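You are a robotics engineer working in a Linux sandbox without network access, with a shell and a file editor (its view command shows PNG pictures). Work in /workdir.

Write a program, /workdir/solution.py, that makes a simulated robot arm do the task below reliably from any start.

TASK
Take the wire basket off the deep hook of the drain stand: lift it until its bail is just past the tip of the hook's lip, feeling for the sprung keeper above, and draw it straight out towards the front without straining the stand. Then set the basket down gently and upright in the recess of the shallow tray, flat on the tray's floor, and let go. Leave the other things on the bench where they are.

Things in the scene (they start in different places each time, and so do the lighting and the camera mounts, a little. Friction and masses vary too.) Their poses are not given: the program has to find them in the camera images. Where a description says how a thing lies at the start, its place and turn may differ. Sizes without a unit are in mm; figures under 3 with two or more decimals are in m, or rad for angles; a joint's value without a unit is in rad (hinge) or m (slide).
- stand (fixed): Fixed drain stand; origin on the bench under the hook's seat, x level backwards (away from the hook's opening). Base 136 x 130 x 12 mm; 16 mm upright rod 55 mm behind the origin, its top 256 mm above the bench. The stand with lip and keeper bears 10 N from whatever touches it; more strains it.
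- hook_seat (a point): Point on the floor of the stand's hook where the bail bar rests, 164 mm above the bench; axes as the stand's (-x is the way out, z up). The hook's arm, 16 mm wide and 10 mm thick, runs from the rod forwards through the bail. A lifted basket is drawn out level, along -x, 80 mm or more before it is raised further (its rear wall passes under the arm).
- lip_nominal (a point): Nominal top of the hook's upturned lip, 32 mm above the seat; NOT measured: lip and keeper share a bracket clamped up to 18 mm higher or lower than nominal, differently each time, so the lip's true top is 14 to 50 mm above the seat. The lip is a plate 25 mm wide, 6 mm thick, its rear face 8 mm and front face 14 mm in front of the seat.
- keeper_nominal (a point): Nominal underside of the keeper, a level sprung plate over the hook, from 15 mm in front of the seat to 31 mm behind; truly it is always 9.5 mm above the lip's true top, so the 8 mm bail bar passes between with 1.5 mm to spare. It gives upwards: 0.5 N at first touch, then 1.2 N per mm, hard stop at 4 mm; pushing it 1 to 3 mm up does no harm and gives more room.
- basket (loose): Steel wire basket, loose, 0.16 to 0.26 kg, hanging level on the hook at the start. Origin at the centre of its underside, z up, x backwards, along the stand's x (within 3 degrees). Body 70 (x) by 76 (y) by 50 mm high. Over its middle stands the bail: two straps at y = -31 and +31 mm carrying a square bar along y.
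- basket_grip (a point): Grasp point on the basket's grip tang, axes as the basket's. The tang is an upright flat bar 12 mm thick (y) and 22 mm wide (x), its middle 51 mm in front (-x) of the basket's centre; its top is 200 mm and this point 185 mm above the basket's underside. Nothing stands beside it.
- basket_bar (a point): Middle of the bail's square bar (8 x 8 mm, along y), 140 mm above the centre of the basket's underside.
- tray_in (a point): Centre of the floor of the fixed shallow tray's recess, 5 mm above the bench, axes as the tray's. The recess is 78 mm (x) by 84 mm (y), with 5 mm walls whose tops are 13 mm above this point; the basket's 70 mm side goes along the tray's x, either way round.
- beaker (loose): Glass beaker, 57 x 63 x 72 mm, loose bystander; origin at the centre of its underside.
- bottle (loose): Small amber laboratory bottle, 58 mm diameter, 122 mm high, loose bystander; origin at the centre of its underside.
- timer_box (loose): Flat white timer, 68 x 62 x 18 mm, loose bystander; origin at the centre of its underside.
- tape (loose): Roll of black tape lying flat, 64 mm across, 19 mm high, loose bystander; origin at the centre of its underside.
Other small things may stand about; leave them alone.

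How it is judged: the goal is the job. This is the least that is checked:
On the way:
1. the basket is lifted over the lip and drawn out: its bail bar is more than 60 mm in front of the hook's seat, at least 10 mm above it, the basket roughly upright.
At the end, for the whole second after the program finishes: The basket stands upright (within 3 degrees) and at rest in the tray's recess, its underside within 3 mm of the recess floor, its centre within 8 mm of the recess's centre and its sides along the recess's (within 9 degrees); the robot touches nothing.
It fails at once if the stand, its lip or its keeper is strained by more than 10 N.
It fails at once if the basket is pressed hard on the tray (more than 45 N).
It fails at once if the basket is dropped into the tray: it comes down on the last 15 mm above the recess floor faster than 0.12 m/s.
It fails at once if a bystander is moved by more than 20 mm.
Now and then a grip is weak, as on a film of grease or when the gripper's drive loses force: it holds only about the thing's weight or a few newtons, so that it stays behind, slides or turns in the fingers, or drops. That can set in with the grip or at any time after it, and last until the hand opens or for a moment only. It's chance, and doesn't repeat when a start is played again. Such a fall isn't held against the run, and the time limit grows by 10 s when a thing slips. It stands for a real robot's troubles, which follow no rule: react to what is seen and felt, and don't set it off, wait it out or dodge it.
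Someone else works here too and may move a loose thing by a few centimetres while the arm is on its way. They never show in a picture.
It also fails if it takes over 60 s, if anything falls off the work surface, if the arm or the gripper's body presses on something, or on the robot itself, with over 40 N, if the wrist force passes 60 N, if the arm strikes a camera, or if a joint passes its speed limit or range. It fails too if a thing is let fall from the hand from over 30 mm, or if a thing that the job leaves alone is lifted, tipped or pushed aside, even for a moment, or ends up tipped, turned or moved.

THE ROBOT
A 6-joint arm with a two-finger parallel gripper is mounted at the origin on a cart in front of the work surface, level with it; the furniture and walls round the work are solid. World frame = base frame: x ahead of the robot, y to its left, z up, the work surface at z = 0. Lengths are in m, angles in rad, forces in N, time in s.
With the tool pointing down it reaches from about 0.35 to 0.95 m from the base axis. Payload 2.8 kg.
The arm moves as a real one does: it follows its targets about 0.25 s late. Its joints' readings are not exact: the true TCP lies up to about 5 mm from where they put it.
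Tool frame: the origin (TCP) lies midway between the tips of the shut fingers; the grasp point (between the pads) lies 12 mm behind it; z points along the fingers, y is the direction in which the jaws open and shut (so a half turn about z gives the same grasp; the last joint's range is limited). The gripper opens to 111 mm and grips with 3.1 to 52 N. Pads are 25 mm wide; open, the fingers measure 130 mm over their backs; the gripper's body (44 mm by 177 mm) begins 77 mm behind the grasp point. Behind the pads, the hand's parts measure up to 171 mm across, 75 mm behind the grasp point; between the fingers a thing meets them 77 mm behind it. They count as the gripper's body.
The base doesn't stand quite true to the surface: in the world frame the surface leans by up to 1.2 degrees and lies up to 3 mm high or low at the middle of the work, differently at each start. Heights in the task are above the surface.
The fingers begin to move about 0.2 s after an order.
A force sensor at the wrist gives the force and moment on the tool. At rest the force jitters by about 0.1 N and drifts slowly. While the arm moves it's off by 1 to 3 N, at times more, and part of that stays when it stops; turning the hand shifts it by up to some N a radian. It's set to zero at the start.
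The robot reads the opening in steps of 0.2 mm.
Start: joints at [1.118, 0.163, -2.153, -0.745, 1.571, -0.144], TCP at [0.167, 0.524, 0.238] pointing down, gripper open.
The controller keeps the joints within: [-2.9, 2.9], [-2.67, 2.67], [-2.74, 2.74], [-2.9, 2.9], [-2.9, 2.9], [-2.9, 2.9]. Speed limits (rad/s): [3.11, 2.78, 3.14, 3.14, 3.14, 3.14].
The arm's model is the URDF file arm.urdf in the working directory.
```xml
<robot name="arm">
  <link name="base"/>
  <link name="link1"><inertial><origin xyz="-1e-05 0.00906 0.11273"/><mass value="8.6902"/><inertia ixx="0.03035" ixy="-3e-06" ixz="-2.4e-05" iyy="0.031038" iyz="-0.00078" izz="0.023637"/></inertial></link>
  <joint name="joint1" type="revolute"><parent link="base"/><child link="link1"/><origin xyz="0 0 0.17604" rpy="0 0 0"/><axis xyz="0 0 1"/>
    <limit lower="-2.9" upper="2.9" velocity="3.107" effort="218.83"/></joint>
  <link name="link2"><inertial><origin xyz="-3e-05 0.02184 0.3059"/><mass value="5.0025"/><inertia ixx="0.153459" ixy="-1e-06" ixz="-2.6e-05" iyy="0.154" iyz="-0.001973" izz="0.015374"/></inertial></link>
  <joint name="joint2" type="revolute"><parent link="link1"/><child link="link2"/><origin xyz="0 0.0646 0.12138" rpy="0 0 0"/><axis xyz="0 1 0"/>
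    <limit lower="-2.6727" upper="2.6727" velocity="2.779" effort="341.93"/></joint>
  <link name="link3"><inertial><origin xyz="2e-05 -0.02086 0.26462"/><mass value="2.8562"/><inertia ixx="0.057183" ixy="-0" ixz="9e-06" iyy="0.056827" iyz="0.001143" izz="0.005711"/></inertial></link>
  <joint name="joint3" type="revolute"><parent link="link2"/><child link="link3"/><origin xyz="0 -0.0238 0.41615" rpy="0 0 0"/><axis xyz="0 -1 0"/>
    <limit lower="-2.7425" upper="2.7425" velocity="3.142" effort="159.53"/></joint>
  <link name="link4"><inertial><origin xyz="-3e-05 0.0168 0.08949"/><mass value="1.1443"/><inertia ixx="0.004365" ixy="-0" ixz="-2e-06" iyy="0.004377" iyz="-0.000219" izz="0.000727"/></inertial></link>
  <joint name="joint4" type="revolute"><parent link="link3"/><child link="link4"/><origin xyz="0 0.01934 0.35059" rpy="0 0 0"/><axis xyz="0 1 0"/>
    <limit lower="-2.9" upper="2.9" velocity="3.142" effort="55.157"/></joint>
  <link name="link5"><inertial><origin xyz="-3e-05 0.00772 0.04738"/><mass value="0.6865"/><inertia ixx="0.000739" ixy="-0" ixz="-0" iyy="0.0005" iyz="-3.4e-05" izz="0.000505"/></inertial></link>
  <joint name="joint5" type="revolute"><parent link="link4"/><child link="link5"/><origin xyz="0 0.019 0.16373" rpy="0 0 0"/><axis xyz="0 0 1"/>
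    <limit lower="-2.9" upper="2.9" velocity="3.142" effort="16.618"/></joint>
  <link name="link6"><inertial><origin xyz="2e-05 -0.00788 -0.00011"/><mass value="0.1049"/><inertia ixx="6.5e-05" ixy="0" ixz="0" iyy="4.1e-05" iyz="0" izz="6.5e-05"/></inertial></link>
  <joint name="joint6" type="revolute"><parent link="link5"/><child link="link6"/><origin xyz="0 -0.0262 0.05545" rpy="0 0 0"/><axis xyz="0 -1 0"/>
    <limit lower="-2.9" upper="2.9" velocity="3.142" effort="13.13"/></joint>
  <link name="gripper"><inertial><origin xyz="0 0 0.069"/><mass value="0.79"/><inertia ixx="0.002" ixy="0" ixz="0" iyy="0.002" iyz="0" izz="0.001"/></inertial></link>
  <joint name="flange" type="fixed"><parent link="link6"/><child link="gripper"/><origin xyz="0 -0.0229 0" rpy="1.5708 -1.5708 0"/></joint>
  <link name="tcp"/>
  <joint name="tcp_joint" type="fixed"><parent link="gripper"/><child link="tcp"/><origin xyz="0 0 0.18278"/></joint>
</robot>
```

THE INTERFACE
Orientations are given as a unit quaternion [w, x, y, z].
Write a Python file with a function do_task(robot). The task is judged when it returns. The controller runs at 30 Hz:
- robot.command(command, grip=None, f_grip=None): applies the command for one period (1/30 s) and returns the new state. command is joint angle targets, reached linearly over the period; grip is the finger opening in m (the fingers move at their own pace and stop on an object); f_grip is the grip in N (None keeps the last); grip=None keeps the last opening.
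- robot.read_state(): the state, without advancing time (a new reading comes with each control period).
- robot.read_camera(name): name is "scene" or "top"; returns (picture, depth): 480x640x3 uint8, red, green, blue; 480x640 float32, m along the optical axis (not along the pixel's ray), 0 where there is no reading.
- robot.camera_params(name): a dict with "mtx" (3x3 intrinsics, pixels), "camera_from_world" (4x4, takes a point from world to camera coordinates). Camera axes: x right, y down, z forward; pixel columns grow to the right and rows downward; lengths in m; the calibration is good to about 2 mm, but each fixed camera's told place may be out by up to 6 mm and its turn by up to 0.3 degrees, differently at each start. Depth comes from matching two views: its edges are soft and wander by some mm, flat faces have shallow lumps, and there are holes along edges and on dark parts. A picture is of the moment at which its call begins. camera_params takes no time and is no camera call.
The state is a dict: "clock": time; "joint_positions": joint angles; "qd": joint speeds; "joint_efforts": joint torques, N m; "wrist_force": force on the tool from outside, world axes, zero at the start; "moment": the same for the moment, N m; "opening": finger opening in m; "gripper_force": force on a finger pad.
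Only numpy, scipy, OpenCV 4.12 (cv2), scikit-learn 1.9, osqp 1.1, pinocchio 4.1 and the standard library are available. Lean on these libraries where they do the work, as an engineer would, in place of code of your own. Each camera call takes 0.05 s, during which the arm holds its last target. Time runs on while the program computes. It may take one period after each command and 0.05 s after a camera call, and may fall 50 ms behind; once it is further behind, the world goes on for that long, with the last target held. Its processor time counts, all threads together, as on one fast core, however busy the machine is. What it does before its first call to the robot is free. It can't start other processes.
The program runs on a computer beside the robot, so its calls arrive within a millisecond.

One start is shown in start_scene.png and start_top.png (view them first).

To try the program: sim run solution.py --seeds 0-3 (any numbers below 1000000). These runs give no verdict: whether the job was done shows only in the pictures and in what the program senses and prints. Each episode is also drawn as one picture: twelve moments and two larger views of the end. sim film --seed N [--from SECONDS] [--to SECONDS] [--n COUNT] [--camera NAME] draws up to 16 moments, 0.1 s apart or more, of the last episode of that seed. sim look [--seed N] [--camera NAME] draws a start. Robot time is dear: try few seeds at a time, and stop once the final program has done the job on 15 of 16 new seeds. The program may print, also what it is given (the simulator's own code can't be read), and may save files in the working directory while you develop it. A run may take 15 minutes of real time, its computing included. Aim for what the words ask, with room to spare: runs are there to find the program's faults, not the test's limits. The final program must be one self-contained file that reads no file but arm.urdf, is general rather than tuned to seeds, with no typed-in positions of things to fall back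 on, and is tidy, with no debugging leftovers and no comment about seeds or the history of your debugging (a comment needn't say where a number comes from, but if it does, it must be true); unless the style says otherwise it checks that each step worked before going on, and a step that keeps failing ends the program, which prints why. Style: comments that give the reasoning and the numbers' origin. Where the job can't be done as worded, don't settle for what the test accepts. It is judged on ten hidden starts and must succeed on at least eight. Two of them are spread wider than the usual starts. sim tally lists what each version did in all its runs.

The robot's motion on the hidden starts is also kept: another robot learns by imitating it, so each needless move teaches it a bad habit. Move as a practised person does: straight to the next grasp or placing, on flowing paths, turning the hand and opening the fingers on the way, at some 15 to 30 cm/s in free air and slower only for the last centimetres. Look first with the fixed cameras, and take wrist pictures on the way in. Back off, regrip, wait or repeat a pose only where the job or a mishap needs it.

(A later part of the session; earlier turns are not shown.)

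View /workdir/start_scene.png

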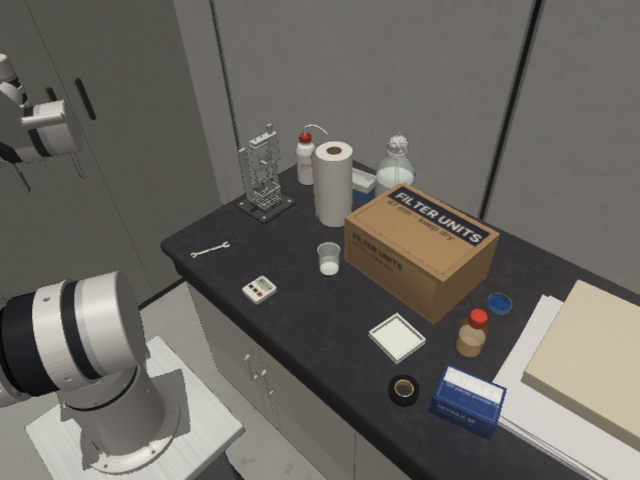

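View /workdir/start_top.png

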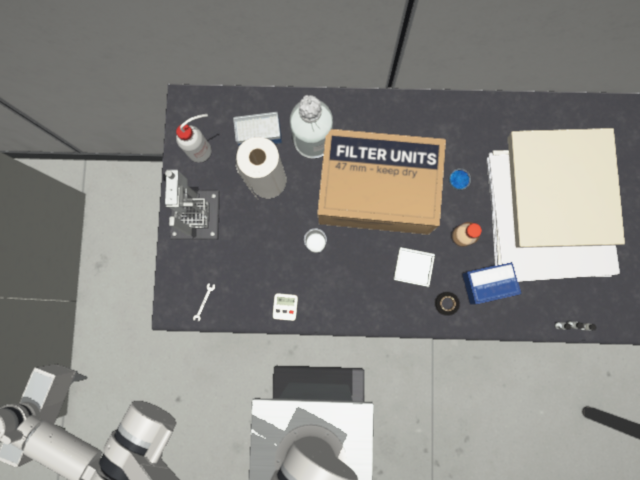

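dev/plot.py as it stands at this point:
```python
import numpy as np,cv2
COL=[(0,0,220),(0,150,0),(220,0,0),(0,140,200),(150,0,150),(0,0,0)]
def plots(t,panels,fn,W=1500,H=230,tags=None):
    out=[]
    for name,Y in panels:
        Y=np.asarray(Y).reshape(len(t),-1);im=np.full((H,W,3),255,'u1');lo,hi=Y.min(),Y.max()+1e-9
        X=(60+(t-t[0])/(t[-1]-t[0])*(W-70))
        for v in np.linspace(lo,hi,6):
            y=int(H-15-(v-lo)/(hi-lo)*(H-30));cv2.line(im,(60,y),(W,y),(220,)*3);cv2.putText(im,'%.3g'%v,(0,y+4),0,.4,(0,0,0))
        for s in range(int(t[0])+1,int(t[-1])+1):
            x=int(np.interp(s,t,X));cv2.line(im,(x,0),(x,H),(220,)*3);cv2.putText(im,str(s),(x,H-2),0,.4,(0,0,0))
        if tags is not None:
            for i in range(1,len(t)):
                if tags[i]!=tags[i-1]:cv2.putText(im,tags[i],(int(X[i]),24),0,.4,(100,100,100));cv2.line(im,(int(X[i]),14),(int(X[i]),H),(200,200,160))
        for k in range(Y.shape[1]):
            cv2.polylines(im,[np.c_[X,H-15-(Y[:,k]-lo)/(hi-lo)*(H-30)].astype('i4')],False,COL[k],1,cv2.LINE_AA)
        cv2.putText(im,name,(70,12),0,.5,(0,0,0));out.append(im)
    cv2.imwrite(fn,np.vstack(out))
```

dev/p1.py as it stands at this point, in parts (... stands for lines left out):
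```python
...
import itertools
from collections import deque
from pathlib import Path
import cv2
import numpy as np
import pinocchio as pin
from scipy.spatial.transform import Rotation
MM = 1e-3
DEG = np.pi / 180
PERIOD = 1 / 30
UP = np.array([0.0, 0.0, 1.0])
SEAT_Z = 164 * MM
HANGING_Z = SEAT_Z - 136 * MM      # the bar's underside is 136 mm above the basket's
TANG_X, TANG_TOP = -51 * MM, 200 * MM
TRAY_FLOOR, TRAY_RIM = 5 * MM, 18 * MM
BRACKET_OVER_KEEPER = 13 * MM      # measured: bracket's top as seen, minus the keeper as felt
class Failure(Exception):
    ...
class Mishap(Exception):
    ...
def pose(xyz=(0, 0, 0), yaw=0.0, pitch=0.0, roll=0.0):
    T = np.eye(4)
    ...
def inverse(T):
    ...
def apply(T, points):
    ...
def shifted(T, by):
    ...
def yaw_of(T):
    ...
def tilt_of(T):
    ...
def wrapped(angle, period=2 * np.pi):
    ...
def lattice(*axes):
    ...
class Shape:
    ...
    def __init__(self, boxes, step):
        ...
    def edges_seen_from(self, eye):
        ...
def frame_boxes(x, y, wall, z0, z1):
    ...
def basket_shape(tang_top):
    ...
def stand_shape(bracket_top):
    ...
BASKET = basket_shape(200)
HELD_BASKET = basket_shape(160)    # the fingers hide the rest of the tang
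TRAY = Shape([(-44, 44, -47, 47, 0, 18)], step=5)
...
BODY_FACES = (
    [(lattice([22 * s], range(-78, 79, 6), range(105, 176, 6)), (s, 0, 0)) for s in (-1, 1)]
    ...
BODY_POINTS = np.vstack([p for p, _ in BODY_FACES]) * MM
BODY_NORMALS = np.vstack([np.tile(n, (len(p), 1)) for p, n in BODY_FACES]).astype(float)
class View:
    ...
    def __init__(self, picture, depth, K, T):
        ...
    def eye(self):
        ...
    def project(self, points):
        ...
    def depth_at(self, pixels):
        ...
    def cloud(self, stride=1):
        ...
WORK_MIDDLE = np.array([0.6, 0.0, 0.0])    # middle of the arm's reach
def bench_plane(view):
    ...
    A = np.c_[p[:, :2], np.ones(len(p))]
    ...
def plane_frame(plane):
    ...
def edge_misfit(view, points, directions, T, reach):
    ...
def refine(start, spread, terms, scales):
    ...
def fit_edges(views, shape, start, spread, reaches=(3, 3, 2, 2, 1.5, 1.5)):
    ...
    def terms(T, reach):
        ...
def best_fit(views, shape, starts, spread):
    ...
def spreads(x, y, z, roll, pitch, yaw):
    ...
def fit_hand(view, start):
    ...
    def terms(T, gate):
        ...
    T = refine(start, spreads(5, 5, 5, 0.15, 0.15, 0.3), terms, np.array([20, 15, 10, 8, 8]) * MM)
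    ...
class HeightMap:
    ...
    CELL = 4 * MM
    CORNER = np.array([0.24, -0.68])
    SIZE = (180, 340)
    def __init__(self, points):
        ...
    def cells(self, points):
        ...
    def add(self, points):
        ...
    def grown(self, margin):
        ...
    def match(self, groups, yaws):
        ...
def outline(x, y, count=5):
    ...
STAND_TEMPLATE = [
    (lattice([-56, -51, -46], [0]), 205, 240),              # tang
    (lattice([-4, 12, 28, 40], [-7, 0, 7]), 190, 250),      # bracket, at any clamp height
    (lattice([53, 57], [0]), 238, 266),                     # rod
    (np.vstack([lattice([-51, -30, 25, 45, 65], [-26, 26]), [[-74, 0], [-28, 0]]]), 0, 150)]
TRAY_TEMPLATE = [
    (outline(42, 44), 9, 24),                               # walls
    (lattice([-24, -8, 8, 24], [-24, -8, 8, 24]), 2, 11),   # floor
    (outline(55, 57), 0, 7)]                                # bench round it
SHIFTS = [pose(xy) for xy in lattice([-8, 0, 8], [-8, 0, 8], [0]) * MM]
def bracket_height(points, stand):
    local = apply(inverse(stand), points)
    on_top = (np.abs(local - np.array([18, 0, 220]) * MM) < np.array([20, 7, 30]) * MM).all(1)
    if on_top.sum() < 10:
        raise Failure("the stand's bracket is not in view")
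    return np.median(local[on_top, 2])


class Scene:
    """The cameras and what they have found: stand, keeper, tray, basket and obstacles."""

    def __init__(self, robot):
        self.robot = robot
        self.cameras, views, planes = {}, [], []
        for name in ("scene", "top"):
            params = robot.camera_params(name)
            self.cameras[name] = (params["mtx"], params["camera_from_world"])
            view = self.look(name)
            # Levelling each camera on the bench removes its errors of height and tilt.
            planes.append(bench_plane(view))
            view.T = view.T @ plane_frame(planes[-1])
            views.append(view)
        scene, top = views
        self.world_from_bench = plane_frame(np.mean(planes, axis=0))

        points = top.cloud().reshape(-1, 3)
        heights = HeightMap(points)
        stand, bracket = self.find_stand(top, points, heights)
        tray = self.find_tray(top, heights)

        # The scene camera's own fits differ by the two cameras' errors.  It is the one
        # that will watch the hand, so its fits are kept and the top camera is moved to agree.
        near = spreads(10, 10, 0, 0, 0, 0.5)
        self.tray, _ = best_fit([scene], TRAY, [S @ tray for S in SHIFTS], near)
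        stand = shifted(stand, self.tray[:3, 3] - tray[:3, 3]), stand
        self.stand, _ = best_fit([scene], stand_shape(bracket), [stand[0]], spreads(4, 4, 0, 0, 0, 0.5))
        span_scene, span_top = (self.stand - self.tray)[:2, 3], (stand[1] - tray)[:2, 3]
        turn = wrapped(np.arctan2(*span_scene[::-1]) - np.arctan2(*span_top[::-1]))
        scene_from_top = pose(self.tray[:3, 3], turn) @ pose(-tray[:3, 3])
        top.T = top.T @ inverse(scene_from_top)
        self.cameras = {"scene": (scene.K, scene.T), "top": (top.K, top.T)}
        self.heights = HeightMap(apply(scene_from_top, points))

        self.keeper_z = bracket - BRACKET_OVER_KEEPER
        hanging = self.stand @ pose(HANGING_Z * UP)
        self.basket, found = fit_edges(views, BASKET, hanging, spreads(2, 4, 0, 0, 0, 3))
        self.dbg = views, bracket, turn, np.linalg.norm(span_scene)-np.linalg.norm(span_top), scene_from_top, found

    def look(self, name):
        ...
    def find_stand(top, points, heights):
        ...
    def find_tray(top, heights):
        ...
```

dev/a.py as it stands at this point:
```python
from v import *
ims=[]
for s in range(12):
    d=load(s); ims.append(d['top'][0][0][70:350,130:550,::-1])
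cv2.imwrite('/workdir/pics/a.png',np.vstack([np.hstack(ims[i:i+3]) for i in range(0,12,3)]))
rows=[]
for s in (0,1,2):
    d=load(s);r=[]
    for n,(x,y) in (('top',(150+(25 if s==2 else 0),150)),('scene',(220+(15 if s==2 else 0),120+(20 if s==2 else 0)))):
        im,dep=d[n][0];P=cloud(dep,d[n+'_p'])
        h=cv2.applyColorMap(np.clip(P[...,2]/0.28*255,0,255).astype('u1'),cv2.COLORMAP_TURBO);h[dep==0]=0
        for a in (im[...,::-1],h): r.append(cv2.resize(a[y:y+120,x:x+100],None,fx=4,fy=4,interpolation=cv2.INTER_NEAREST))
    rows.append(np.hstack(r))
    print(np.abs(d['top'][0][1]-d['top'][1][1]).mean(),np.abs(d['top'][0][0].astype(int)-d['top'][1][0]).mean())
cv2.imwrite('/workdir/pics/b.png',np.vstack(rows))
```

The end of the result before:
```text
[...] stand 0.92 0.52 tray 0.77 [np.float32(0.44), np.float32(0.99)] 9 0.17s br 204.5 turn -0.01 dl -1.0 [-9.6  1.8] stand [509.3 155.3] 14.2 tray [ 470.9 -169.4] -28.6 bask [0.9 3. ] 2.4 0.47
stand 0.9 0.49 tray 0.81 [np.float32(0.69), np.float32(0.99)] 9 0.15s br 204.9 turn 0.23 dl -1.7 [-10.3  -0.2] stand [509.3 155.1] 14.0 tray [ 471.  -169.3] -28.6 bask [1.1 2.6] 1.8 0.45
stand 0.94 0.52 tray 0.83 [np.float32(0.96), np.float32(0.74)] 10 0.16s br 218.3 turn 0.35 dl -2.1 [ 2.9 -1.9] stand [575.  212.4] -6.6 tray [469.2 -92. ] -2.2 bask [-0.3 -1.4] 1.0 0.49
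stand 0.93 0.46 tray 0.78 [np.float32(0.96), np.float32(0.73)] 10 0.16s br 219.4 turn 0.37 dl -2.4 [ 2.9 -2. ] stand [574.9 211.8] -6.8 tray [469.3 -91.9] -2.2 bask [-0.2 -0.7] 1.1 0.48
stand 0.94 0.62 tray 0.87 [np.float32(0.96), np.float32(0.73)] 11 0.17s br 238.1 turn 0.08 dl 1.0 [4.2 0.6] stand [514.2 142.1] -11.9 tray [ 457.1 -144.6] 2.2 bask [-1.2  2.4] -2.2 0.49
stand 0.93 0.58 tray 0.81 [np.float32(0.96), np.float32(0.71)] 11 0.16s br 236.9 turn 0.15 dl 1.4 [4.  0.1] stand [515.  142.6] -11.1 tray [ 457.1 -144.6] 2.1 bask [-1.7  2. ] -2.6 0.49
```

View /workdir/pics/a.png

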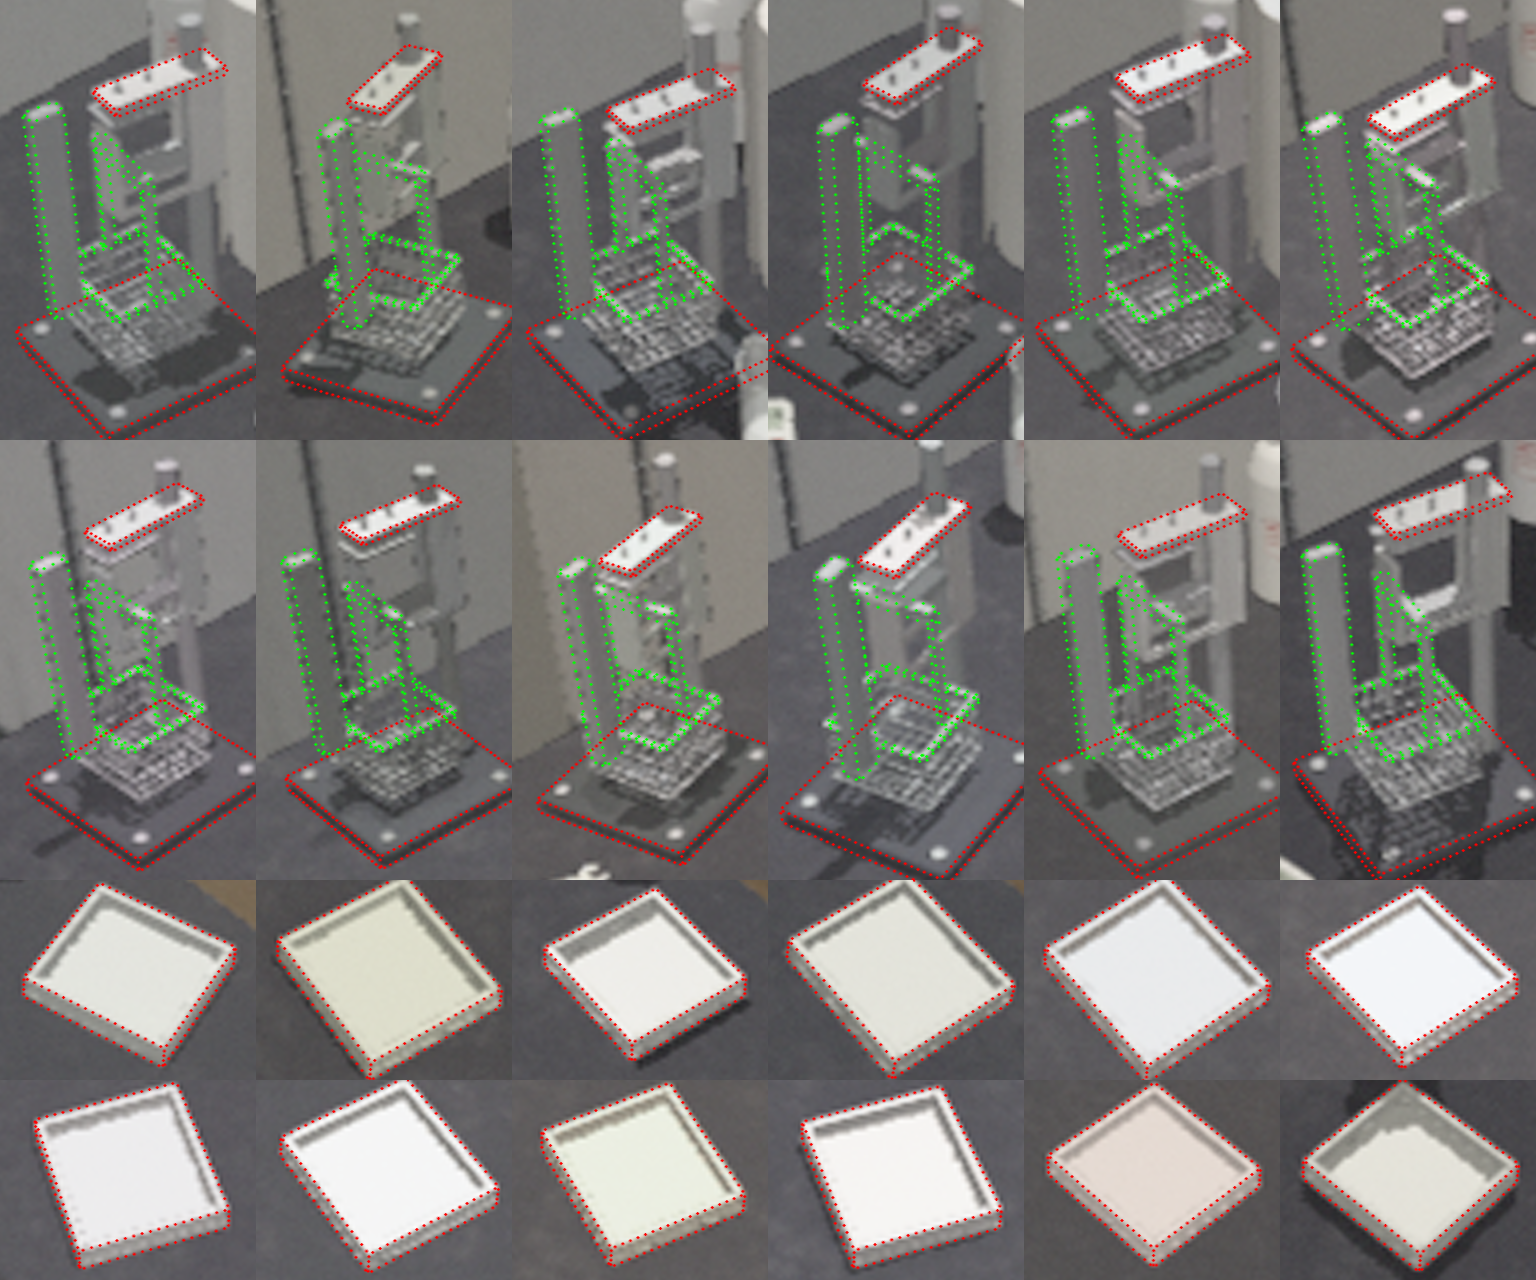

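```bash
cd /workdir; python - <<'E'
s=open('dev/p1.py').read()
a=s.index('class Scene:')
s=s[:a]+'''def basket_skeleton():
    """Centre lines of tang, bar, straps and rim, and how far behind them the depth may read."""
    solid = lattice([-51], [0], range(50, 195, 8))
    thin = np.vstack([lattice([0], range(-28, 29, 8), [140]), lattice([0], [-31, 31], range(60, 131, 14)),
                      np.c_[outline(34, 37, 3), np.full(12, 48)]])
    return np.vstack([solid, thin]) * MM, np.r_[np.full(len(solid), 12), np.full(len(thin), 35)] * MM


SKELETON, SKELETON_BLUR = basket_skeleton()


def depth_support(views, poses):
    """For each basket pose, how well the depth bears it out (1 fully, below 0 contradicted)."""
    points, support = apply(poses, SKELETON), 0.0
    for view in views:
        pixels, z = view.project(points)
        seen = view.depth_at(pixels)
        behind = seen - z
        agrees = np.exp(-(behind / np.where(behind < 0, 14 * MM, SKELETON_BLUR)) ** 2)
        seen_through = behind > 2.5 * SKELETON_BLUR
        support += np.where(seen > 0, agrees - 0.5 * seen_through, 0.2).mean(1) / len(views)
    return support


def search_basket(views, shape, poses, spread, tries=6):
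    """Fit the basket from the few of many candidate poses that the depth supports best."""
    poses = np.array(poses)
    return best_fit(views, shape, poses[np.argsort(-depth_support(views, poses))[:tries]], spread)


class Scene:
    """The cameras and what they have found: stand, keeper, tray, basket and obstacles."""

    def __init__(self, robot):
        self.robot = robot
        self.cameras = {}
        for name in ("scene", "top"):
            params = robot.camera_params(name)
            self.cameras[name] = (params["mtx"], params["camera_from_world"])
        views = scene, top = self.look()
        # The depth's lumps change from picture to picture, so three are averaged.
        depths = np.array([top.depth] + [robot.read_camera("top")[1] for _ in range(2)])
        top.depth = depths.sum(0) / np.maximum((depths > 0).sum(0, dtype=np.float32), 1)

        # Levelling each camera on the bench removes its errors of height and tilt.
        planes = [bench_plane(view) for view in views]
        for view, plane in zip(views, planes):
            view.T = view.T @ plane_frame(plane)
        self.world_from_bench = plane_frame(np.mean(planes, axis=0))

        points = top.cloud().reshape(-1, 3)
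        heights = HeightMap(points)
        stand_top, bracket = self.find_stand(top, points, heights)
        tray_top = self.find_tray(top, heights)

        # The scene camera sees both a little elsewhere.  It is the one that will watch
        # the hand, so its fits are kept and the top camera is moved to agree with them.
        self.tray, _ = best_fit([scene], TRAY, [S @ tray_top for S in SHIFTS], spreads(10, 10, 0, 0, 0, 0.5))
        shape = stand_shape(bracket)
        stand, _ = fit_edges([scene], shape, shifted(stand_top, (self.tray - tray_top)[:3, 3]),
                             spreads(4, 4, 0, 0, 0, 0.5))
        turn = np.angle(complex(*(stand - self.tray)[:2, 3]) / complex(*(stand_top - tray_top)[:2, 3]))
        scene_from_top = pose(self.tray[:3, 3], turn) @ pose(-tray_top[:3, 3])
        top.T = top.T @ inverse(scene_from_top)
        self.cameras = {"scene": (scene.K, scene.T), "top": (top.K, top.T)}

        self.stand, _ = fit_edges(views, shape, stand, spreads(3, 3, 0, 0, 0, 3), reaches=(2, 1.5, 1.5))
        self.keeper_z = bracket - BRACKET_OVER_KEEPER
        self.basket, _ = fit_edges(views, BASKET, self.stand @ pose(HANGING_Z * UP), spreads(2, 4, 0, 0, 0, 3))
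        self.heights = HeightMap(apply(scene_from_top, points))

    def look(self, names=("scene", "top")):
        return [View(*self.robot.read_camera(name), *self.cameras[name]) for name in names]

    @staticmethod
    def find_stand(top, points, heights):
        rough, share = heights.match(STAND_TEMPLATE, np.arange(0, 360, 6) * DEG)
        if share < 0.65:
            raise Failure("no stand with a basket on its hook was found")
        shape = stand_shape(bracket_height(points, rough))
        stand, _ = fit_edges([top], shape, rough, spreads(6, 6, 0, 0, 0, 6), reaches=(4, 3, 3, 2, 2, 1.5, 1.5))
        return stand, bracket_height(points, stand)

    @staticmethod
    def find_tray(top, heights):
        rough, share = heights.match(TRAY_TEMPLATE, np.arange(0, 90, 6) * DEG)
        # Its sides differ by only 6 mm, so the colour edges decide which of them is x.
        tray, found = best_fit([top], TRAY, [rough, rough @ pose(yaw=np.pi / 2)], spreads(6, 6, 0, 0, 0, 6))
        if share < 0.6 or found < 0.5:
            raise Failure("the tray was not found")
        return tray

    @staticmethod
    def low_points(view):
        """What stands on the bench, without the arm and the false points beside depth edges."""
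        cloud = view.cloud(stride=2)
        high = (cloud[..., 2] > 0.21).astype(np.uint8)
        depth = view.depth[::2, ::2]
        step = cv2.morphologyEx(depth, cv2.MORPH_GRADIENT, np.ones((2, 2), np.uint8))
        return cloud[(cv2.dilate(high, np.ones((7, 7), np.uint8)) == 0) & (step < 30 * MM) & (depth > 0)]

    def update_obstacles(self, views, basket):
        """Add what has moved since the first look; old places stay marked, as the arm hides some."""
        for view in views:
            points = self.low_points(view)
            points = points[points[:, 2] > 12 * MM]
            off = np.abs(apply(inverse(basket), points) - np.array([-12, 0, 100]) * MM)
            self.heights.add(points[(off > np.array([75, 65, 140]) * MM).any(1)])

    def forget_hanging_basket(self):
        """Clear the basket from the obstacles, leaving the stand's base plate and bracket."""
        cells = HeightMap.CORNER + HeightMap.CELL * np.indices(HeightMap.SIZE).reshape(2, -1).T
        x, y, _ = apply(inverse(self.stand), np.c_[cells, np.zeros(len(cells))]).T / MM
        basket = (x > -76) & (x < 48) & (np.abs(y) < 54) & ((x < -22) | (np.abs(y) > 22))
        z = self.heights.z.reshape(-1)
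        z[basket] = np.minimum(z[basket], 12 * MM)
'''
open('dev/p1.py','w').write(s)
E
cat > dev/p2.py <<'E'


# --------------------------------------------------------------------- arm

HAND_FROM_TOOL = np.diag([1.0, -1.0, -1.0, 1.0])
JOINT_RANGE = np.array([2.9, 2.67, 2.74, 2.9, 2.9, 2.9]) - 0.02
MAX_JOINT_STEP = 2.0 * PERIOD      # well under the lowest speed limit, 2.78 rad/s
FREE_SPEED, TURN_SPEED, ACCELERATION = 0.28, 1.2, 0.6
LAG = 0.24                         # measured: the joints follow their targets this late

# Measured by fitting a PI servo to logged joint torques (joints 1 to 4).
JOINT_FRICTION = np.array([15.0, 23.5, 11.0, 4.0])      # N m
SERVO_GAIN = np.array([2900.0, 4860.0, 2270.0, 770.0])  # N m / rad
SERVO_RESET_TIME = 0.25

MODEL = pin.buildModelFromUrdf(str(Path(__file__).with_name("arm.urdf")))
DATA = MODEL.createData()
TCP = MODEL.getFrameId("tcp")


def forward(q):
    pin.framesForwardKinematics(MODEL, DATA, q)
    return DATA.oMf[TCP].homogeneous @ HAND_FROM_TOOL


def jacobian(q):
    return pin.computeFrameJacobian(MODEL, DATA, q, TCP, pin.LOCAL_WORLD_ALIGNED)


def solve_joints(T, q):
    """The joint angles near q that put the hand at T (world frame), or None."""
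    for _ in range(40):
        now = forward(q)
        error = np.r_[(T - now)[:3, 3], pin.log3(T[:3, :3] @ now[:3, :3].T)]
        if np.abs(error).max() < 1e-6:
            return q if (np.abs(q) < JOINT_RANGE).all() else None
        step = np.linalg.lstsq(jacobian(q), error, rcond=None)[0]
        q = q + step * min(1, 0.3 / np.abs(step).max())
    return None


def bezier(controls, count=80):
    t = np.linspace(0, 1, count)[:, None, None]
    points = np.broadcast_to(np.array(controls), (count, len(controls), 3))
    while points.shape[1] > 1:
        points = (1 - t) * points[:, :-1] + t * points[:, 1:]
    return points[:, 0]


def line(start, end):
    return np.linspace(start, end, 60)


def arc_lengths(points):
    return np.r_[0, np.cumsum(np.linalg.norm(np.diff(points, axis=0), axis=1))]


def ease(t):
    t = np.clip(t, 0, 1)
    return t * t * (3 - 2 * t)


class Arm:
    """Moves the hand in the bench frame and keeps the recent wrist readings."""

    def __init__(self, robot, world_from_bench):
        self.robot, self.world_from_bench = robot, world_from_bench
        self.bench_from_world = inverse(world_from_bench)
        self.state = robot.read_state()
        self.q = np.array(self.state["joint_positions"])
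        self.target = self.bench_from_world @ forward(self.q)
        self.speed = 0.0
        self.error = np.zeros(3)          # where the camera sees the hand, less where the joints put it
        self.error_applied = np.zeros(3)
        self.preload, self.preload_time = np.zeros(6), 0.0
        self.wrenches = deque(maxlen=30)
        self.record()

    def record(self):
        R = self.bench_from_world[:3, :3]
        self.wrenches.append(np.r_[R @ self.state["wrist_force"], R @ self.state["moment"]])

    def wrench(self, count=3, ago=0):
        """Force and moment, averaged over count periods that ended ago periods back."""
        history = list(self.wrenches)
        return np.mean(history[:max(1, len(history) - ago)][-count:], axis=0)

    def force(self, count=3, ago=0):
        return self.wrench(count, ago)[:3]

    def joint_pose(self):
        return self.bench_from_world @ forward(np.array(self.state["joint_positions"]))

    def hand(self):
        """Where the hand is now, in the same terms as the targets."""
        return shifted(self.joint_pose(), self.error_applied)

    def sight(self, view):
        """Measure the hand in a picture taken at the present joint reading; returns its pose."""
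        by_joints = self.joint_pose()
        seen = fit_hand(view, shifted(by_joints, self.error))
        if seen is not None:
            self.error = (seen - by_joints)[:3, 3]
        return shifted(by_joints, self.error)

    def joints_for(self, T):
        return solve_joints(self.world_from_bench @ shifted(T, -self.error_applied), self.q)

    def step(self, T=None, **grip):
        """One control period towards T (by default, hold)."""
        T = self.target if T is None else T
        # A new sighting is blended in at 30 mm/s so that the path has no jump.
        self.error_applied += np.clip(self.error - self.error_applied, -MM, MM)
        goal = self.joints_for(T)
        if goal is None:
            raise Failure("the path leaves the arm's reach")
        self.speed = np.linalg.norm((T - self.target)[:3, 3]) / PERIOD
        self.target = T
        for q in np.linspace(self.q, goal, 2 + int(np.abs(goal - self.q).max() / MAX_JOINT_STEP))[1:]:
            fade = np.exp((self.preload_time - self.state["clock"]) / SERVO_RESET_TIME)
            self.state = self.robot.command(q + self.preload * fade, **grip)
            self.record()
        self.q = goal

    def hold(self, seconds, **grip):
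        for _ in range(max(1, round(seconds / PERIOD))):
            self.step(**grip)

    def brake(self):
        """Stop at once: the target, which runs ahead of the hand, is put back to where the hand is."""
        self.step(shifted(self.target, (self.hand() - self.target)[:3, 3]))
        self.speed = 0.0

    def take_up_friction(self, direction):
        """Wind up the joints' servos for a move in this direction.

        A joint that has to reverse sticks until its integrator has crossed the
        friction band, and the hand strays by 2 to 3 mm meanwhile (measured), which
        is all the room there is at the hook.  A target offset of torque / gain that
        fades with the servo's reset time makes just that torque step, without motion.
        """
        q = np.array(self.state["joint_positions"])
        rates = np.linalg.solve(jacobian(q), np.r_[self.world_from_bench[:3, :3] @ direction, 0, 0, 0])[:4]
        present = (self.state["joint_efforts"] - pin.computeGeneralizedGravity(MODEL, DATA, q))[:4]
        change = JOINT_FRICTION * np.sign(rates) - np.clip(present, -JOINT_FRICTION, JOINT_FRICTION)
        moving = np.abs(rates) > 0.15     # rad per metre; the others hardly turn
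        self.preload[:4], self.preload_time = moving * change / SERVO_GAIN, self.state["clock"]

    def course(self, points, speed=FREE_SPEED, end_speed=0.0, facing=None, turn_span=(0.0, 0.9)):
        """Hand poses, one per period, along a dense polyline, from the present speed to end_speed.

        speed is a limit, or one for each point.  The hand turns to the rotation of
        the pose `facing` over the share turn_span of the way.
        """
        s = arc_lengths(points) + np.arange(len(points)) * 1e-9
        start = self.target[:3, :3]
        turn = np.zeros(3) if facing is None else pin.log3(start.T @ facing[:3, :3])
        turned = ease((s / s[-1] - turn_span[0]) / (turn_span[1] - turn_span[0]))
        v = np.minimum(speed, TURN_SPEED / (np.gradient(turned, s) * np.linalg.norm(turn) + 1e-6))
        v[0], v[-1] = min(v[0], self.speed), min(v[-1], end_speed)
        # The fastest profile under these limits that keeps within the acceleration.
        reach = 2 * ACCELERATION * s
        v = np.sqrt(np.maximum(0, np.minimum(np.minimum.accumulate(v ** 2 - reach) + reach,
                                             np.minimum.accumulate((v ** 2 + reach)[::-1])[::-1] - reach)))
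        t = np.r_[0, np.cumsum(2 * np.diff(s) / (v[1:] + v[:-1] + 1e-9))]
        for now in np.linspace(0, t[-1], 1 + max(1, round(t[-1] / PERIOD)))[1:]:
            T = pose([np.interp(now, t, column) for column in points.T])
            T[:3, :3] = start @ pin.exp3(turn * np.interp(now, t, turned))
            yield T

    def straight(self, by, *args, **options):
        here = self.target[:3, 3]
        return self.course(line(here, here + by), *args, **options)

    def follow(self, poses, until=None, **grip):
        """Run through the poses; returns True if until() cut the move short."""
        for T in poses:
            self.step(T, **grip)
            if until is not None and until():
                return True
        return False


# --------------------------------------------------------------------- job

# The fingertips go 36 mm down the tang, so that the whole of the pads bears the basket's moment.
GRASP = pose([TANG_X, 0, TANG_TOP - 36 * MM])
OPENING = 50 * MM                  # 19 mm of room on each side of the tang
GRIP_FORCE = 50.0
ABOVE_TANG = 52 * MM               # from the grasp to 16 mm over the tang's top
KEEPER_RATE = 1.2 / MM
KEEPER_PRESS = 1.9                 # N: 1.2 mm up, midway between the lip (-1.5) and the hard stop (+4)
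FEEL_SPEED = 6 * MM
DRAW_LENGTH = 90 * MM
HOVER_Z = 45 * MM                  # the basket's underside when it is measured over the tray
ATTEMPTS = 4

# Points on the underside of what is carried, in the basket's frame: body, tang, gripper's body.
FOOTPRINT = np.vstack([lattice(np.linspace(-35, 35, 4), np.linspace(-38, 38, 4), [0]), [[-62, 0, 40]],
                       lattice([-73, -29], np.linspace(-88, 88, 7), [250])]) * MM


class Job:
    def __init__(self, robot):
        self.scene = Scene(robot)
        self.arm = Arm(robot, self.scene.world_from_bench)
        self.basket = self.scene.basket     # its pose while it is not held
        self.in_hand = None                 # its pose in the hand's frame while it is
        self.empty = np.zeros(6)            # wrist reading just before the fingers closed

    def run(self):
        for _ in range(ATTEMPTS):
            try:
                hooked = self.on_hook(self.basket)
                self.grasp(hooked)
                if hooked:
                    self.unhook()
                self.carry(hooked)
                self.set_in_tray()
            except Mishap as mishap:
                print(f"{self.arm.state['clock']:.1f} s: {mishap}")
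                self.recover()
            else:
                self.release()
            self.locate_basket()
            if self.in_tray(self.basket):
                return
        raise Failure(f"the basket is not in the tray after {ATTEMPTS} attempts")

    # -- where the basket is

    def on_hook(self, basket):
        x, y, z = apply(inverse(self.scene.stand) @ basket, np.array([0, 0, 140 * MM]))
        return -14 * MM < x < 45 * MM and abs(y) < 30 * MM and z > SEAT_Z - 4 * MM

    def in_tray(self, basket):
        local = inverse(self.scene.tray) @ basket
        return (np.linalg.norm(local[:2, 3]) < 8 * MM and abs(local[2, 3] - TRAY_FLOOR) < 4 * MM
                and tilt_of(local) < 3 * DEG and abs(wrapped(yaw_of(local), np.pi)) < 9 * DEG)

    def held(self):
        return self.arm.hand() @ self.in_hand

    def gripping(self):
        return self.arm.state["opening"] > 8 * MM

    def hanging_moment(self, count=3):
        """The moment with which the held basket tries to turn in the jaws."""
        return (self.arm.wrench(count) - self.empty)[3:] @ self.held()[:3, 1]

    def measure_in_hand(self, names=("scene", "top")):
        """Look at hand and basket together and update the basket's pose in the hand."""
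        views = self.scene.look(names)
        hand = self.arm.sight(views[0])
        # The jaws fix all but sliding and pitching in their plane.  The small spreads
        # in y and roll cover the error of the hand's own measurement.
        spread = spreads(3, 1.5, 3, 0.3, 1, 0.5)
        basket, found = fit_edges(views, HELD_BASKET, hand @ self.in_hand, spread)
        print("   inhand", round(float(found), 2), depth_support(views, basket[None]).round(2), ((inverse(hand) @ basket - self.in_hand)[:3, 3] / MM).round(1), (pin.rpy.matrixToRpy((inverse(hand) @ basket)[:3, :3]) / DEG).round(1), 'err', (self.arm.error / MM).round(1))
        self.in_hand = inverse(hand) @ basket

    # -- grasping

    def hand_for(self, basket, in_hand):
        """The hand's pose for one of the given (basket, in_hand) choices: reachable, least turn."""
        options = [B @ inverse(G) for B in basket for G in in_hand]
        options.sort(key=lambda T: np.linalg.norm(pin.log3(self.arm.target[:3, :3].T @ T[:3, :3])))
        for T in options:
            if self.arm.joints_for(T) is not None:
                return T
        raise Failure("the place is out of the arm's reach")

    def grasp_pose(self, hooked):
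        basket = self.basket
        if hooked:    # the jaws will square the basket to the stand, as the way out needs
            basket = pose(apply(basket, GRASP[:3, 3]), yaw_of(self.scene.stand)) @ inverse(GRASP)
        return self.hand_for([basket], [inverse(GRASP @ pose(yaw=yaw)) for yaw in (0, np.pi)]), basket

    def grasp(self, hooked):
        arm = self.arm
        goal, basket = self.grasp_pose(hooked)
        axis = goal[:3, 2]
        start, above = arm.target[:3, 3], goal[:3, 3] + ABOVE_TANG * axis
        distance = np.linalg.norm(above - start)
        if distance > 8 * MM:
            # An arc that comes down on the tang from its front, clear of the bracket behind it.
            crest = above + min(0.2 * distance, 35 * MM) * axis
            front = crest - min(0.2 * distance, 50 * MM) * basket[:3, 0]
            rising = start + (front - start) * [0.2, 0.2, 1.0]
            arm.follow(arm.course(bezier([start, rising, front, crest, above]), end_speed=0.06, facing=goal,
                                  turn_span=(0, 0.85)), grip=OPENING)
        arm.follow(arm.straight(-12 * MM * axis, 0.06, end_speed=0.06, facing=goal), grip=OPENING)

        # The hand, a quarter second behind its target, is now about 15 mm over the tang.
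        views = self.scene.look(["scene"])
        arm.sight(views[0])
        print("   hand err", (arm.error / MM).round(1), "support", depth_support(views, self.basket[None]))
        if self.basket_was_moved(views):
            arm.brake()
            raise Mishap("the basket has been moved")
        before = arm.force(8)
        bottom = goal[:3, 3] - 1.5 * MM * axis
        if arm.follow(arm.straight(bottom - arm.target[:3, 3], 0.08),
                      until=lambda: (arm.force(2) - before) @ axis > 4):
            arm.brake()
            raise Mishap("the fingers met something on the way down")

        # The hand turns from sinking to rising while the fingers close.  The joints' reversal
        # is then over before the basket is gripped, and cannot press it on the hook.
        arm.hold(0.2, grip=0.0, f_grip=GRIP_FORCE)
        arm.take_up_friction(UP)
        for tick in range(40):
            if arm.state["opening"] > 26 * MM:
                self.empty = arm.wrench(5)
            arm.step(shifted(arm.target, FEEL_SPEED * PERIOD * UP))
            if arm.state["gripper_force"] > 2 and arm.state["opening"] < 16 * MM:
                break
        if not 8 * MM < arm.state["opening"] < 16 * MM:
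            raise Mishap("the fingers did not close on the tang")
        hand = arm.hand()
        self.in_hand = inverse(hand) @ basket
        self.in_hand[:3, :3], self.in_hand[1, 3] = (inverse(goal) @ basket)[:3, :3], 0.0

    def basket_was_moved(self, views):
        return False

    # -- off the hook

    def unhook(self):
        arm, stand = self.arm, self.scene.stand
        out = -stand[:3, 0]
        bar_top = lambda: self.held()[2, 3] + 144 * MM

        # Briskly to 4 mm under where the keeper was seen, easing 2 mm back from the lip.
        rise = self.scene.keeper_z - 4 * MM - bar_top() - (arm.target - arm.hand())[2, 3]
        points = line(arm.target[:3, 3], arm.target[:3, 3] + rise * UP - 2 * MM * out)
        limit = np.interp(arc_lengths(points), [0, 8 * MM, max(rise - 10 * MM, 8 * MM), max(rise, 9 * MM)],
                          [0.015, 0.05, 0.05, 0.01])
        if arm.follow(arm.course(points, limit, end_speed=FEEL_SPEED),
                      until=lambda: arm.force(2)[2] - self.empty[2] < -6.5):
            arm.brake()
            raise Mishap("the basket caught on the stand")

        hanging = self.feel_for_keeper()
        print("   keeper seen-felt", round((self.scene.keeper_z - self.touch) / MM, 1), "weight", (hanging - self.empty[:3]).round(1), "M", self.m)

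        # Straight out, slowly until the bar has passed lip and keeper (21 mm).
        arm.take_up_friction(out)
        arm.hold(0.2)
        pressed = hanging[2] - arm.force(3)[2]
        start = arm.target[:3, 3]
        points = line(start, start + DRAW_LENGTH * out)
        s = arc_lengths(points)
        points[:, 2] += np.clip((KEEPER_PRESS - pressed) / KEEPER_RATE, -1.5 * MM, MM) * ease(s / (4 * MM))
        print("   pressed", round(pressed, 2))
        limit = np.interp(s, [0, 4 * MM, 22 * MM, 50 * MM], [0.01, 0.025, 0.035, 0.12])

        def trouble():
            load = arm.force(2) - hanging
            return load @ out < -4 or load[2] < -6 or not self.gripping()

        if arm.follow(arm.course(points, limit, end_speed=0.12), until=trouble):
            arm.brake()
            raise Mishap("the basket did not come out freely")
        self.scene.forget_hanging_basket()

    def feel_for_keeper(self):
        """Creep up until the keeper pushes back; returns the wrist force of the free-hanging basket.

        The sensor's offset wanders in motion, so each reading is compared with those just before.
        """
        arm = self.arm
        for tick in itertools.count():
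            arm.step(shifted(arm.target, FEEL_SPEED * PERIOD * UP))
            bar_top = self.held()[2, 3] + 144 * MM
            hanging = arm.force(6, ago=7)
            pressed = hanging[2] - arm.force(2)[2]
            if pressed > 1.1 and tick >= 8:
                self.touch = bar_top - (pressed - 0.5) / KEEPER_RATE
                self.m = self.hanging_moment(12).round(3)
                more = (KEEPER_PRESS - pressed) / KEEPER_RATE
                arm.step(shifted(arm.target, ((arm.hand() - arm.target)[2, 3] + more) * UP))
                arm.hold(0.1)
                return hanging
            if bar_top > self.scene.keeper_z + 7 * MM or not self.gripping():
                raise Mishap("the keeper was not felt: the basket has stayed behind")

    # -- to the tray

    def plan_carry(self, goal, lead):
        """The shortest smooth hand path to goal that keeps the basket clear of the obstacles.

        lead is the direction, times a length, in which the path must set off.
        """
        arm, heights = self.arm, self.scene.heights
        start, end = arm.target[:3, 3], goal[:3, 3]
        span = np.linalg.norm((end - start)[:2])
        aside = np.cross(UP, end - start) / max(span, MM)
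        turn = pin.log3(arm.target[:3, :3].T @ goal[:3, :3])
        carried = apply(self.in_hand, FOOTPRINT)
        share = np.linspace(0, 1, 30)
        turned = np.array([carried @ (arm.target[:3, :3] @ pin.exp3(turn * k)).T
                           for k in ease((share - 0.05) / 0.8)])
        # The wider margin is for things that get moved after the last look.
        near, far = heights.grown(14 * MM), heights.grown(44 * MM)
        best = (np.inf, None)
        for bow, lift in lattice(np.arange(-3, 4) * 0.12 * span, [0, 0.02, 0.05, 0.08, 0.12, 0.17, 0.24]):
            cruise = max(start[2], end[2] + 15 * MM) + lift
            first, last = (np.r_[(p + bow * aside * k)[:2], cruise] for p, k in ((start + lead, 1), (end, 1)))
            points = bezier([start, start + lead, (2 * first + last) / 3, (first + 2 * last) / 3,
                             np.r_[end[:2], cruise], end])
            s = arc_lengths(points)
            path = np.stack([np.interp(share * s[-1], s, column) for column in points.T], 1)
            swept = path[:, None] + turned
            cells = heights.cells(swept)
            tight, loose = ((z[cells] + 18 * MM - swept[..., 2]).max(1).clip(0, 20 * MM) for z in (near, far))
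            too_close = (0.36 - np.linalg.norm(path[:, :2], axis=1)).clip(0).mean()
            cost = s[-1] + 300 * tight.mean() + 25 * loose.mean() + 5 * too_close
            if cost < best[0]:
                best = (cost, points, bow, lift, tight.max(), loose.max())
        print("   carry", np.round([best[0], *best[2:]], 3))
        return best[1]

    def tray_pose(self, z):
        return self.hand_for([self.scene.tray @ pose(z * UP, yaw) for yaw in (0, np.pi)], [self.in_hand])

    def carry(self, from_hook):
        arm = self.arm
        goal = self.tray_pose(HOVER_Z)
        lead = -25 * MM * self.scene.stand[:3, 0] if from_hook else 60 * MM * UP
        points = self.plan_carry(goal, lead)
        if arm.follow(arm.course(points, end_speed=0.04, facing=goal, turn_span=(0.05, 0.85)),
                      until=lambda: not self.gripping()):
            arm.brake()
            raise Mishap("the basket has slipped out of the fingers")

    def set_in_tray(self):
        arm = self.arm
        arm.follow(arm.straight(-6 * MM * UP, 0.04, end_speed=0.03))
        self.measure_in_hand()
        for _ in range(3):
            goal = self.tray_pose(TRAY_RIM + 6 * MM)
            arm.follow(arm.course(line(arm.target[:3, 3], goal[:3, 3]), 0.035, end_speed=0.025, facing=goal))
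            self.lower_to_contact(TRAY_FLOOR)
            z = self.held()[2, 3]
            print("   landed z", round(z / MM, 1), ((inverse(self.scene.tray) @ self.held())[:2, 3] / MM).round(1))
            if z < (TRAY_FLOOR + TRAY_RIM) / 2:
                return
            arm.take_up_friction(UP)
            arm.follow(arm.straight(14 * MM * UP, 0.04))
            arm.hold(LAG)
            self.measure_in_hand()
        raise Mishap("the basket keeps landing on the tray's wall")

    def lower_to_contact(self, floor):
        """Sink until the wrist feels the basket land, slowly for the last 5 mm over floor."""
        arm = self.arm
        while True:
            gap = (arm.target @ self.in_hand)[2, 3] - floor
            if gap < -9 * MM or not self.gripping():
                raise Mishap("the basket was not felt to land")
            arm.step(shifted(arm.target, -np.interp(gap, [2 * MM, 6 * MM], [0.012, 0.025]) * PERIOD * UP))
            if arm.force(1)[2] - arm.force(6, ago=4)[2] > 2.5:
                arm.brake()
                return

    def release(self):
        arm = self.arm
        if self.in_hand is not None:
            self.basket, self.in_hand = self.held(), None
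        arm.step(grip=OPENING)
        arm.take_up_friction(UP)
        for _ in range(30):
            arm.step()
            if arm.state["opening"] > 24 * MM:
                break
        else:
            raise Failure("the fingers do not open")
        arm.follow(arm.straight((ABOVE_TANG + 8 * MM) * arm.target[:3, 2], 0.15))
        arm.hold(LAG)

    def recover(self):
        self.arm.hold(1.0)
        self.scene.look()
        raise Failure("no recovery yet")

    def locate_basket(self):
        views = self.scene.look()
        self.basket, found = fit_edges(views, BASKET, self.basket, spreads(4, 4, 4, 2, 2, 3))
        local = inverse(self.scene.tray) @ self.basket
        print("   final", round(float(found), 2), depth_support(views, self.basket[None]).round(2), (local[:3, 3] / MM).round(1), (pin.rpy.matrixToRpy(local[:3, :3]) / DEG).round(1))


def do_task(robot):
    try:
        Job(robot).run()
    except Failure as failure:
        print("Stopped:", failure)
    else:
        print("The basket stands in the tray.")
E
cat dev/p1.py dev/p2.py > solution.py
cat > dev/wrap.py <<'E'
# logging wrapper round solution.py (development only)
import sys,pickle,os,numpy as np,time,importlib.util
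spec=importlib.util.spec_from_file_location('solution','/workdir/solution.py');S=importlib.util.module_from_spec(spec);spec.loader.exec_module(S)
class Log:
    def __init__(s,r): s.r=r;s.log=[];s.pics=[];s.job=None
    def tag(s):
        f=sys._getframe(2)
        while f and not isinstance(f.f_locals.get('self'),S.Job): f=f.f_back
        if f: s.job=f.f_locals['self']
        return f.f_code.co_name if f else ''
    def camera_params(s,n): return s.r.camera_params(n)
    def read_state(s): return s.r.read_state()
    def read_camera(s,n):
        st=s.r.read_state();p=s.r.read_camera(n);s.pics.append((n,s.tag(),st,p));return p
    def hook(s,q,k): return k
    def command(s,q,**k):
        t=s.tag();k=s.hook(t,k);st=s.r.command(q,**k);a=s.job.arm
        s.log.append(dict(st,cmd=q,tag=t,target=a.target,err=a.error_applied.copy(),in_hand=s.job.in_hand));return st
def run(L):
    try: S.do_task(L)
    finally:
        sc=getattr(L.job,'scene',None);name='%d_%d'%(time.time()%1e5,os.getpid()%1000)
        pickle.dump(dict(log=L.log,pics=L.pics,scene={k:v for k,v in vars(sc).items() if k not in('robot','heights')} if sc else None,par={n:L.camera_params(n) for n in('scene','top')}),open(f'/workdir/data/r{name}.pkl','wb'));print('log',name)
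def do_task(robot): run(Log(robot))
E
cat > dev/pl.py <<'E'
import sys,pickle,numpy as np;sys.path.insert(0,'/workdir')
from plot import *;import solution as S
d=pickle.load(open(f'/workdir/data/r{sys.argv[1]}.pkl','rb'));a,b=(map(float,sys.argv[2:4]) if len(sys.argv)>2 else (0,99))
L=[l for l in d['log'] if a<l['clock']<b];g=lambda k:np.array([l[k] for l in L]);sc=d['scene'];Wi=S.inverse(sc['world_from_bench']);Si=S.inverse(sc['stand'])
H=np.array([S.shifted(Wi@S.forward(l['joint_positions']),l['err']) for l in L]);t=g('clock');R=H[:,:3,:3]
F=np.einsum('nij,ni->nj',R,g('wrist_force'));M=np.einsum('nij,ni->nj',R,g('moment'));X=(Si@H)[:,:3,3];T=(Si@g('target'))[:,:3,3]
sp=np.linalg.norm(np.gradient(X,t,axis=0),axis=1)
plots(t,[('F hand',F.clip(-12,12)),('M hand',M.clip(-.5,.5)),('z',np.c_[T[:,2],X[:,2]]*1e3),('x,y stand',np.c_[X[:,:2]]*1e3 if b>50 else X[:,0]*1e3),('speed',sp),('open, gf',np.c_[g('opening')*1e3,g('gripper_force')])],'/workdir/pics/a.png',tags=g('tag'))
E
sim run dev/wrap.py --seeds 0-1
```

```text
seed 0: ran (14.02 s, 0.14 s of it while the program computed)
  peaks (forces smoothed over 0.04 s; joint_speed as a share of its limit): {'wrist_N': 10.77, 'joint_speed': 0.35}
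  printed:
       hand err [-2.5 -3.2  7.1] support [0.56986436]
       keeper seen-felt 2.1 weight [-0.1 -0.  -2.1] M 0.112
       pressed 2.3
       carry [ 0.435 -0.043  0.02   0.     0.02 ]
       inhand 0.4 [0.28] [ 0.8  0.5 -1.3] [-0.  -0.1  0.3] err [-3.3 -3.6  6.5]
       landed z 3.9 [ 0.4 -0.6]
       final 0.42 [0.37] [-0.2 -0.7  4.9] [0.2 0.1 0.8]
    The basket stands in the tray.
    log 13646_512
seed 1: ran (13.95 s, 0.13 s of it while the program computed)
  peaks (forces smoothed over 0.04 s; joint_speed as a share of its limit): {'wrist_N': 6.15, 'joint_speed': 0.2}
  printed:
       hand err [-0.3 -2.3  5.1] support [0.48313345]
       keeper seen-felt 2.2 weight [-0.3 -0.1 -2.4] M 0.137
       pressed 2.07
       carry [0.484 0.    0.02  0.    0.02 ]
       inhand 0.41 [0.29] [-0.2 -1.8  0.2] [ 0.1 -0.6  0.2] err [ 1.3 -1.3  3.2]
       landed z 6.4 [-0.6  0.2]
       final 0.43 [0.41] [-2.  -1.2  4.6] [  0.4  -0.3 178.8]
    The basket stands in the tray.
    log 13646_511
seed 0 drawn, picture: /workdir/pics/film_16_0.png
seed 1 drawn, picture: /workdir/pics/film_16_1.png
2 run
```

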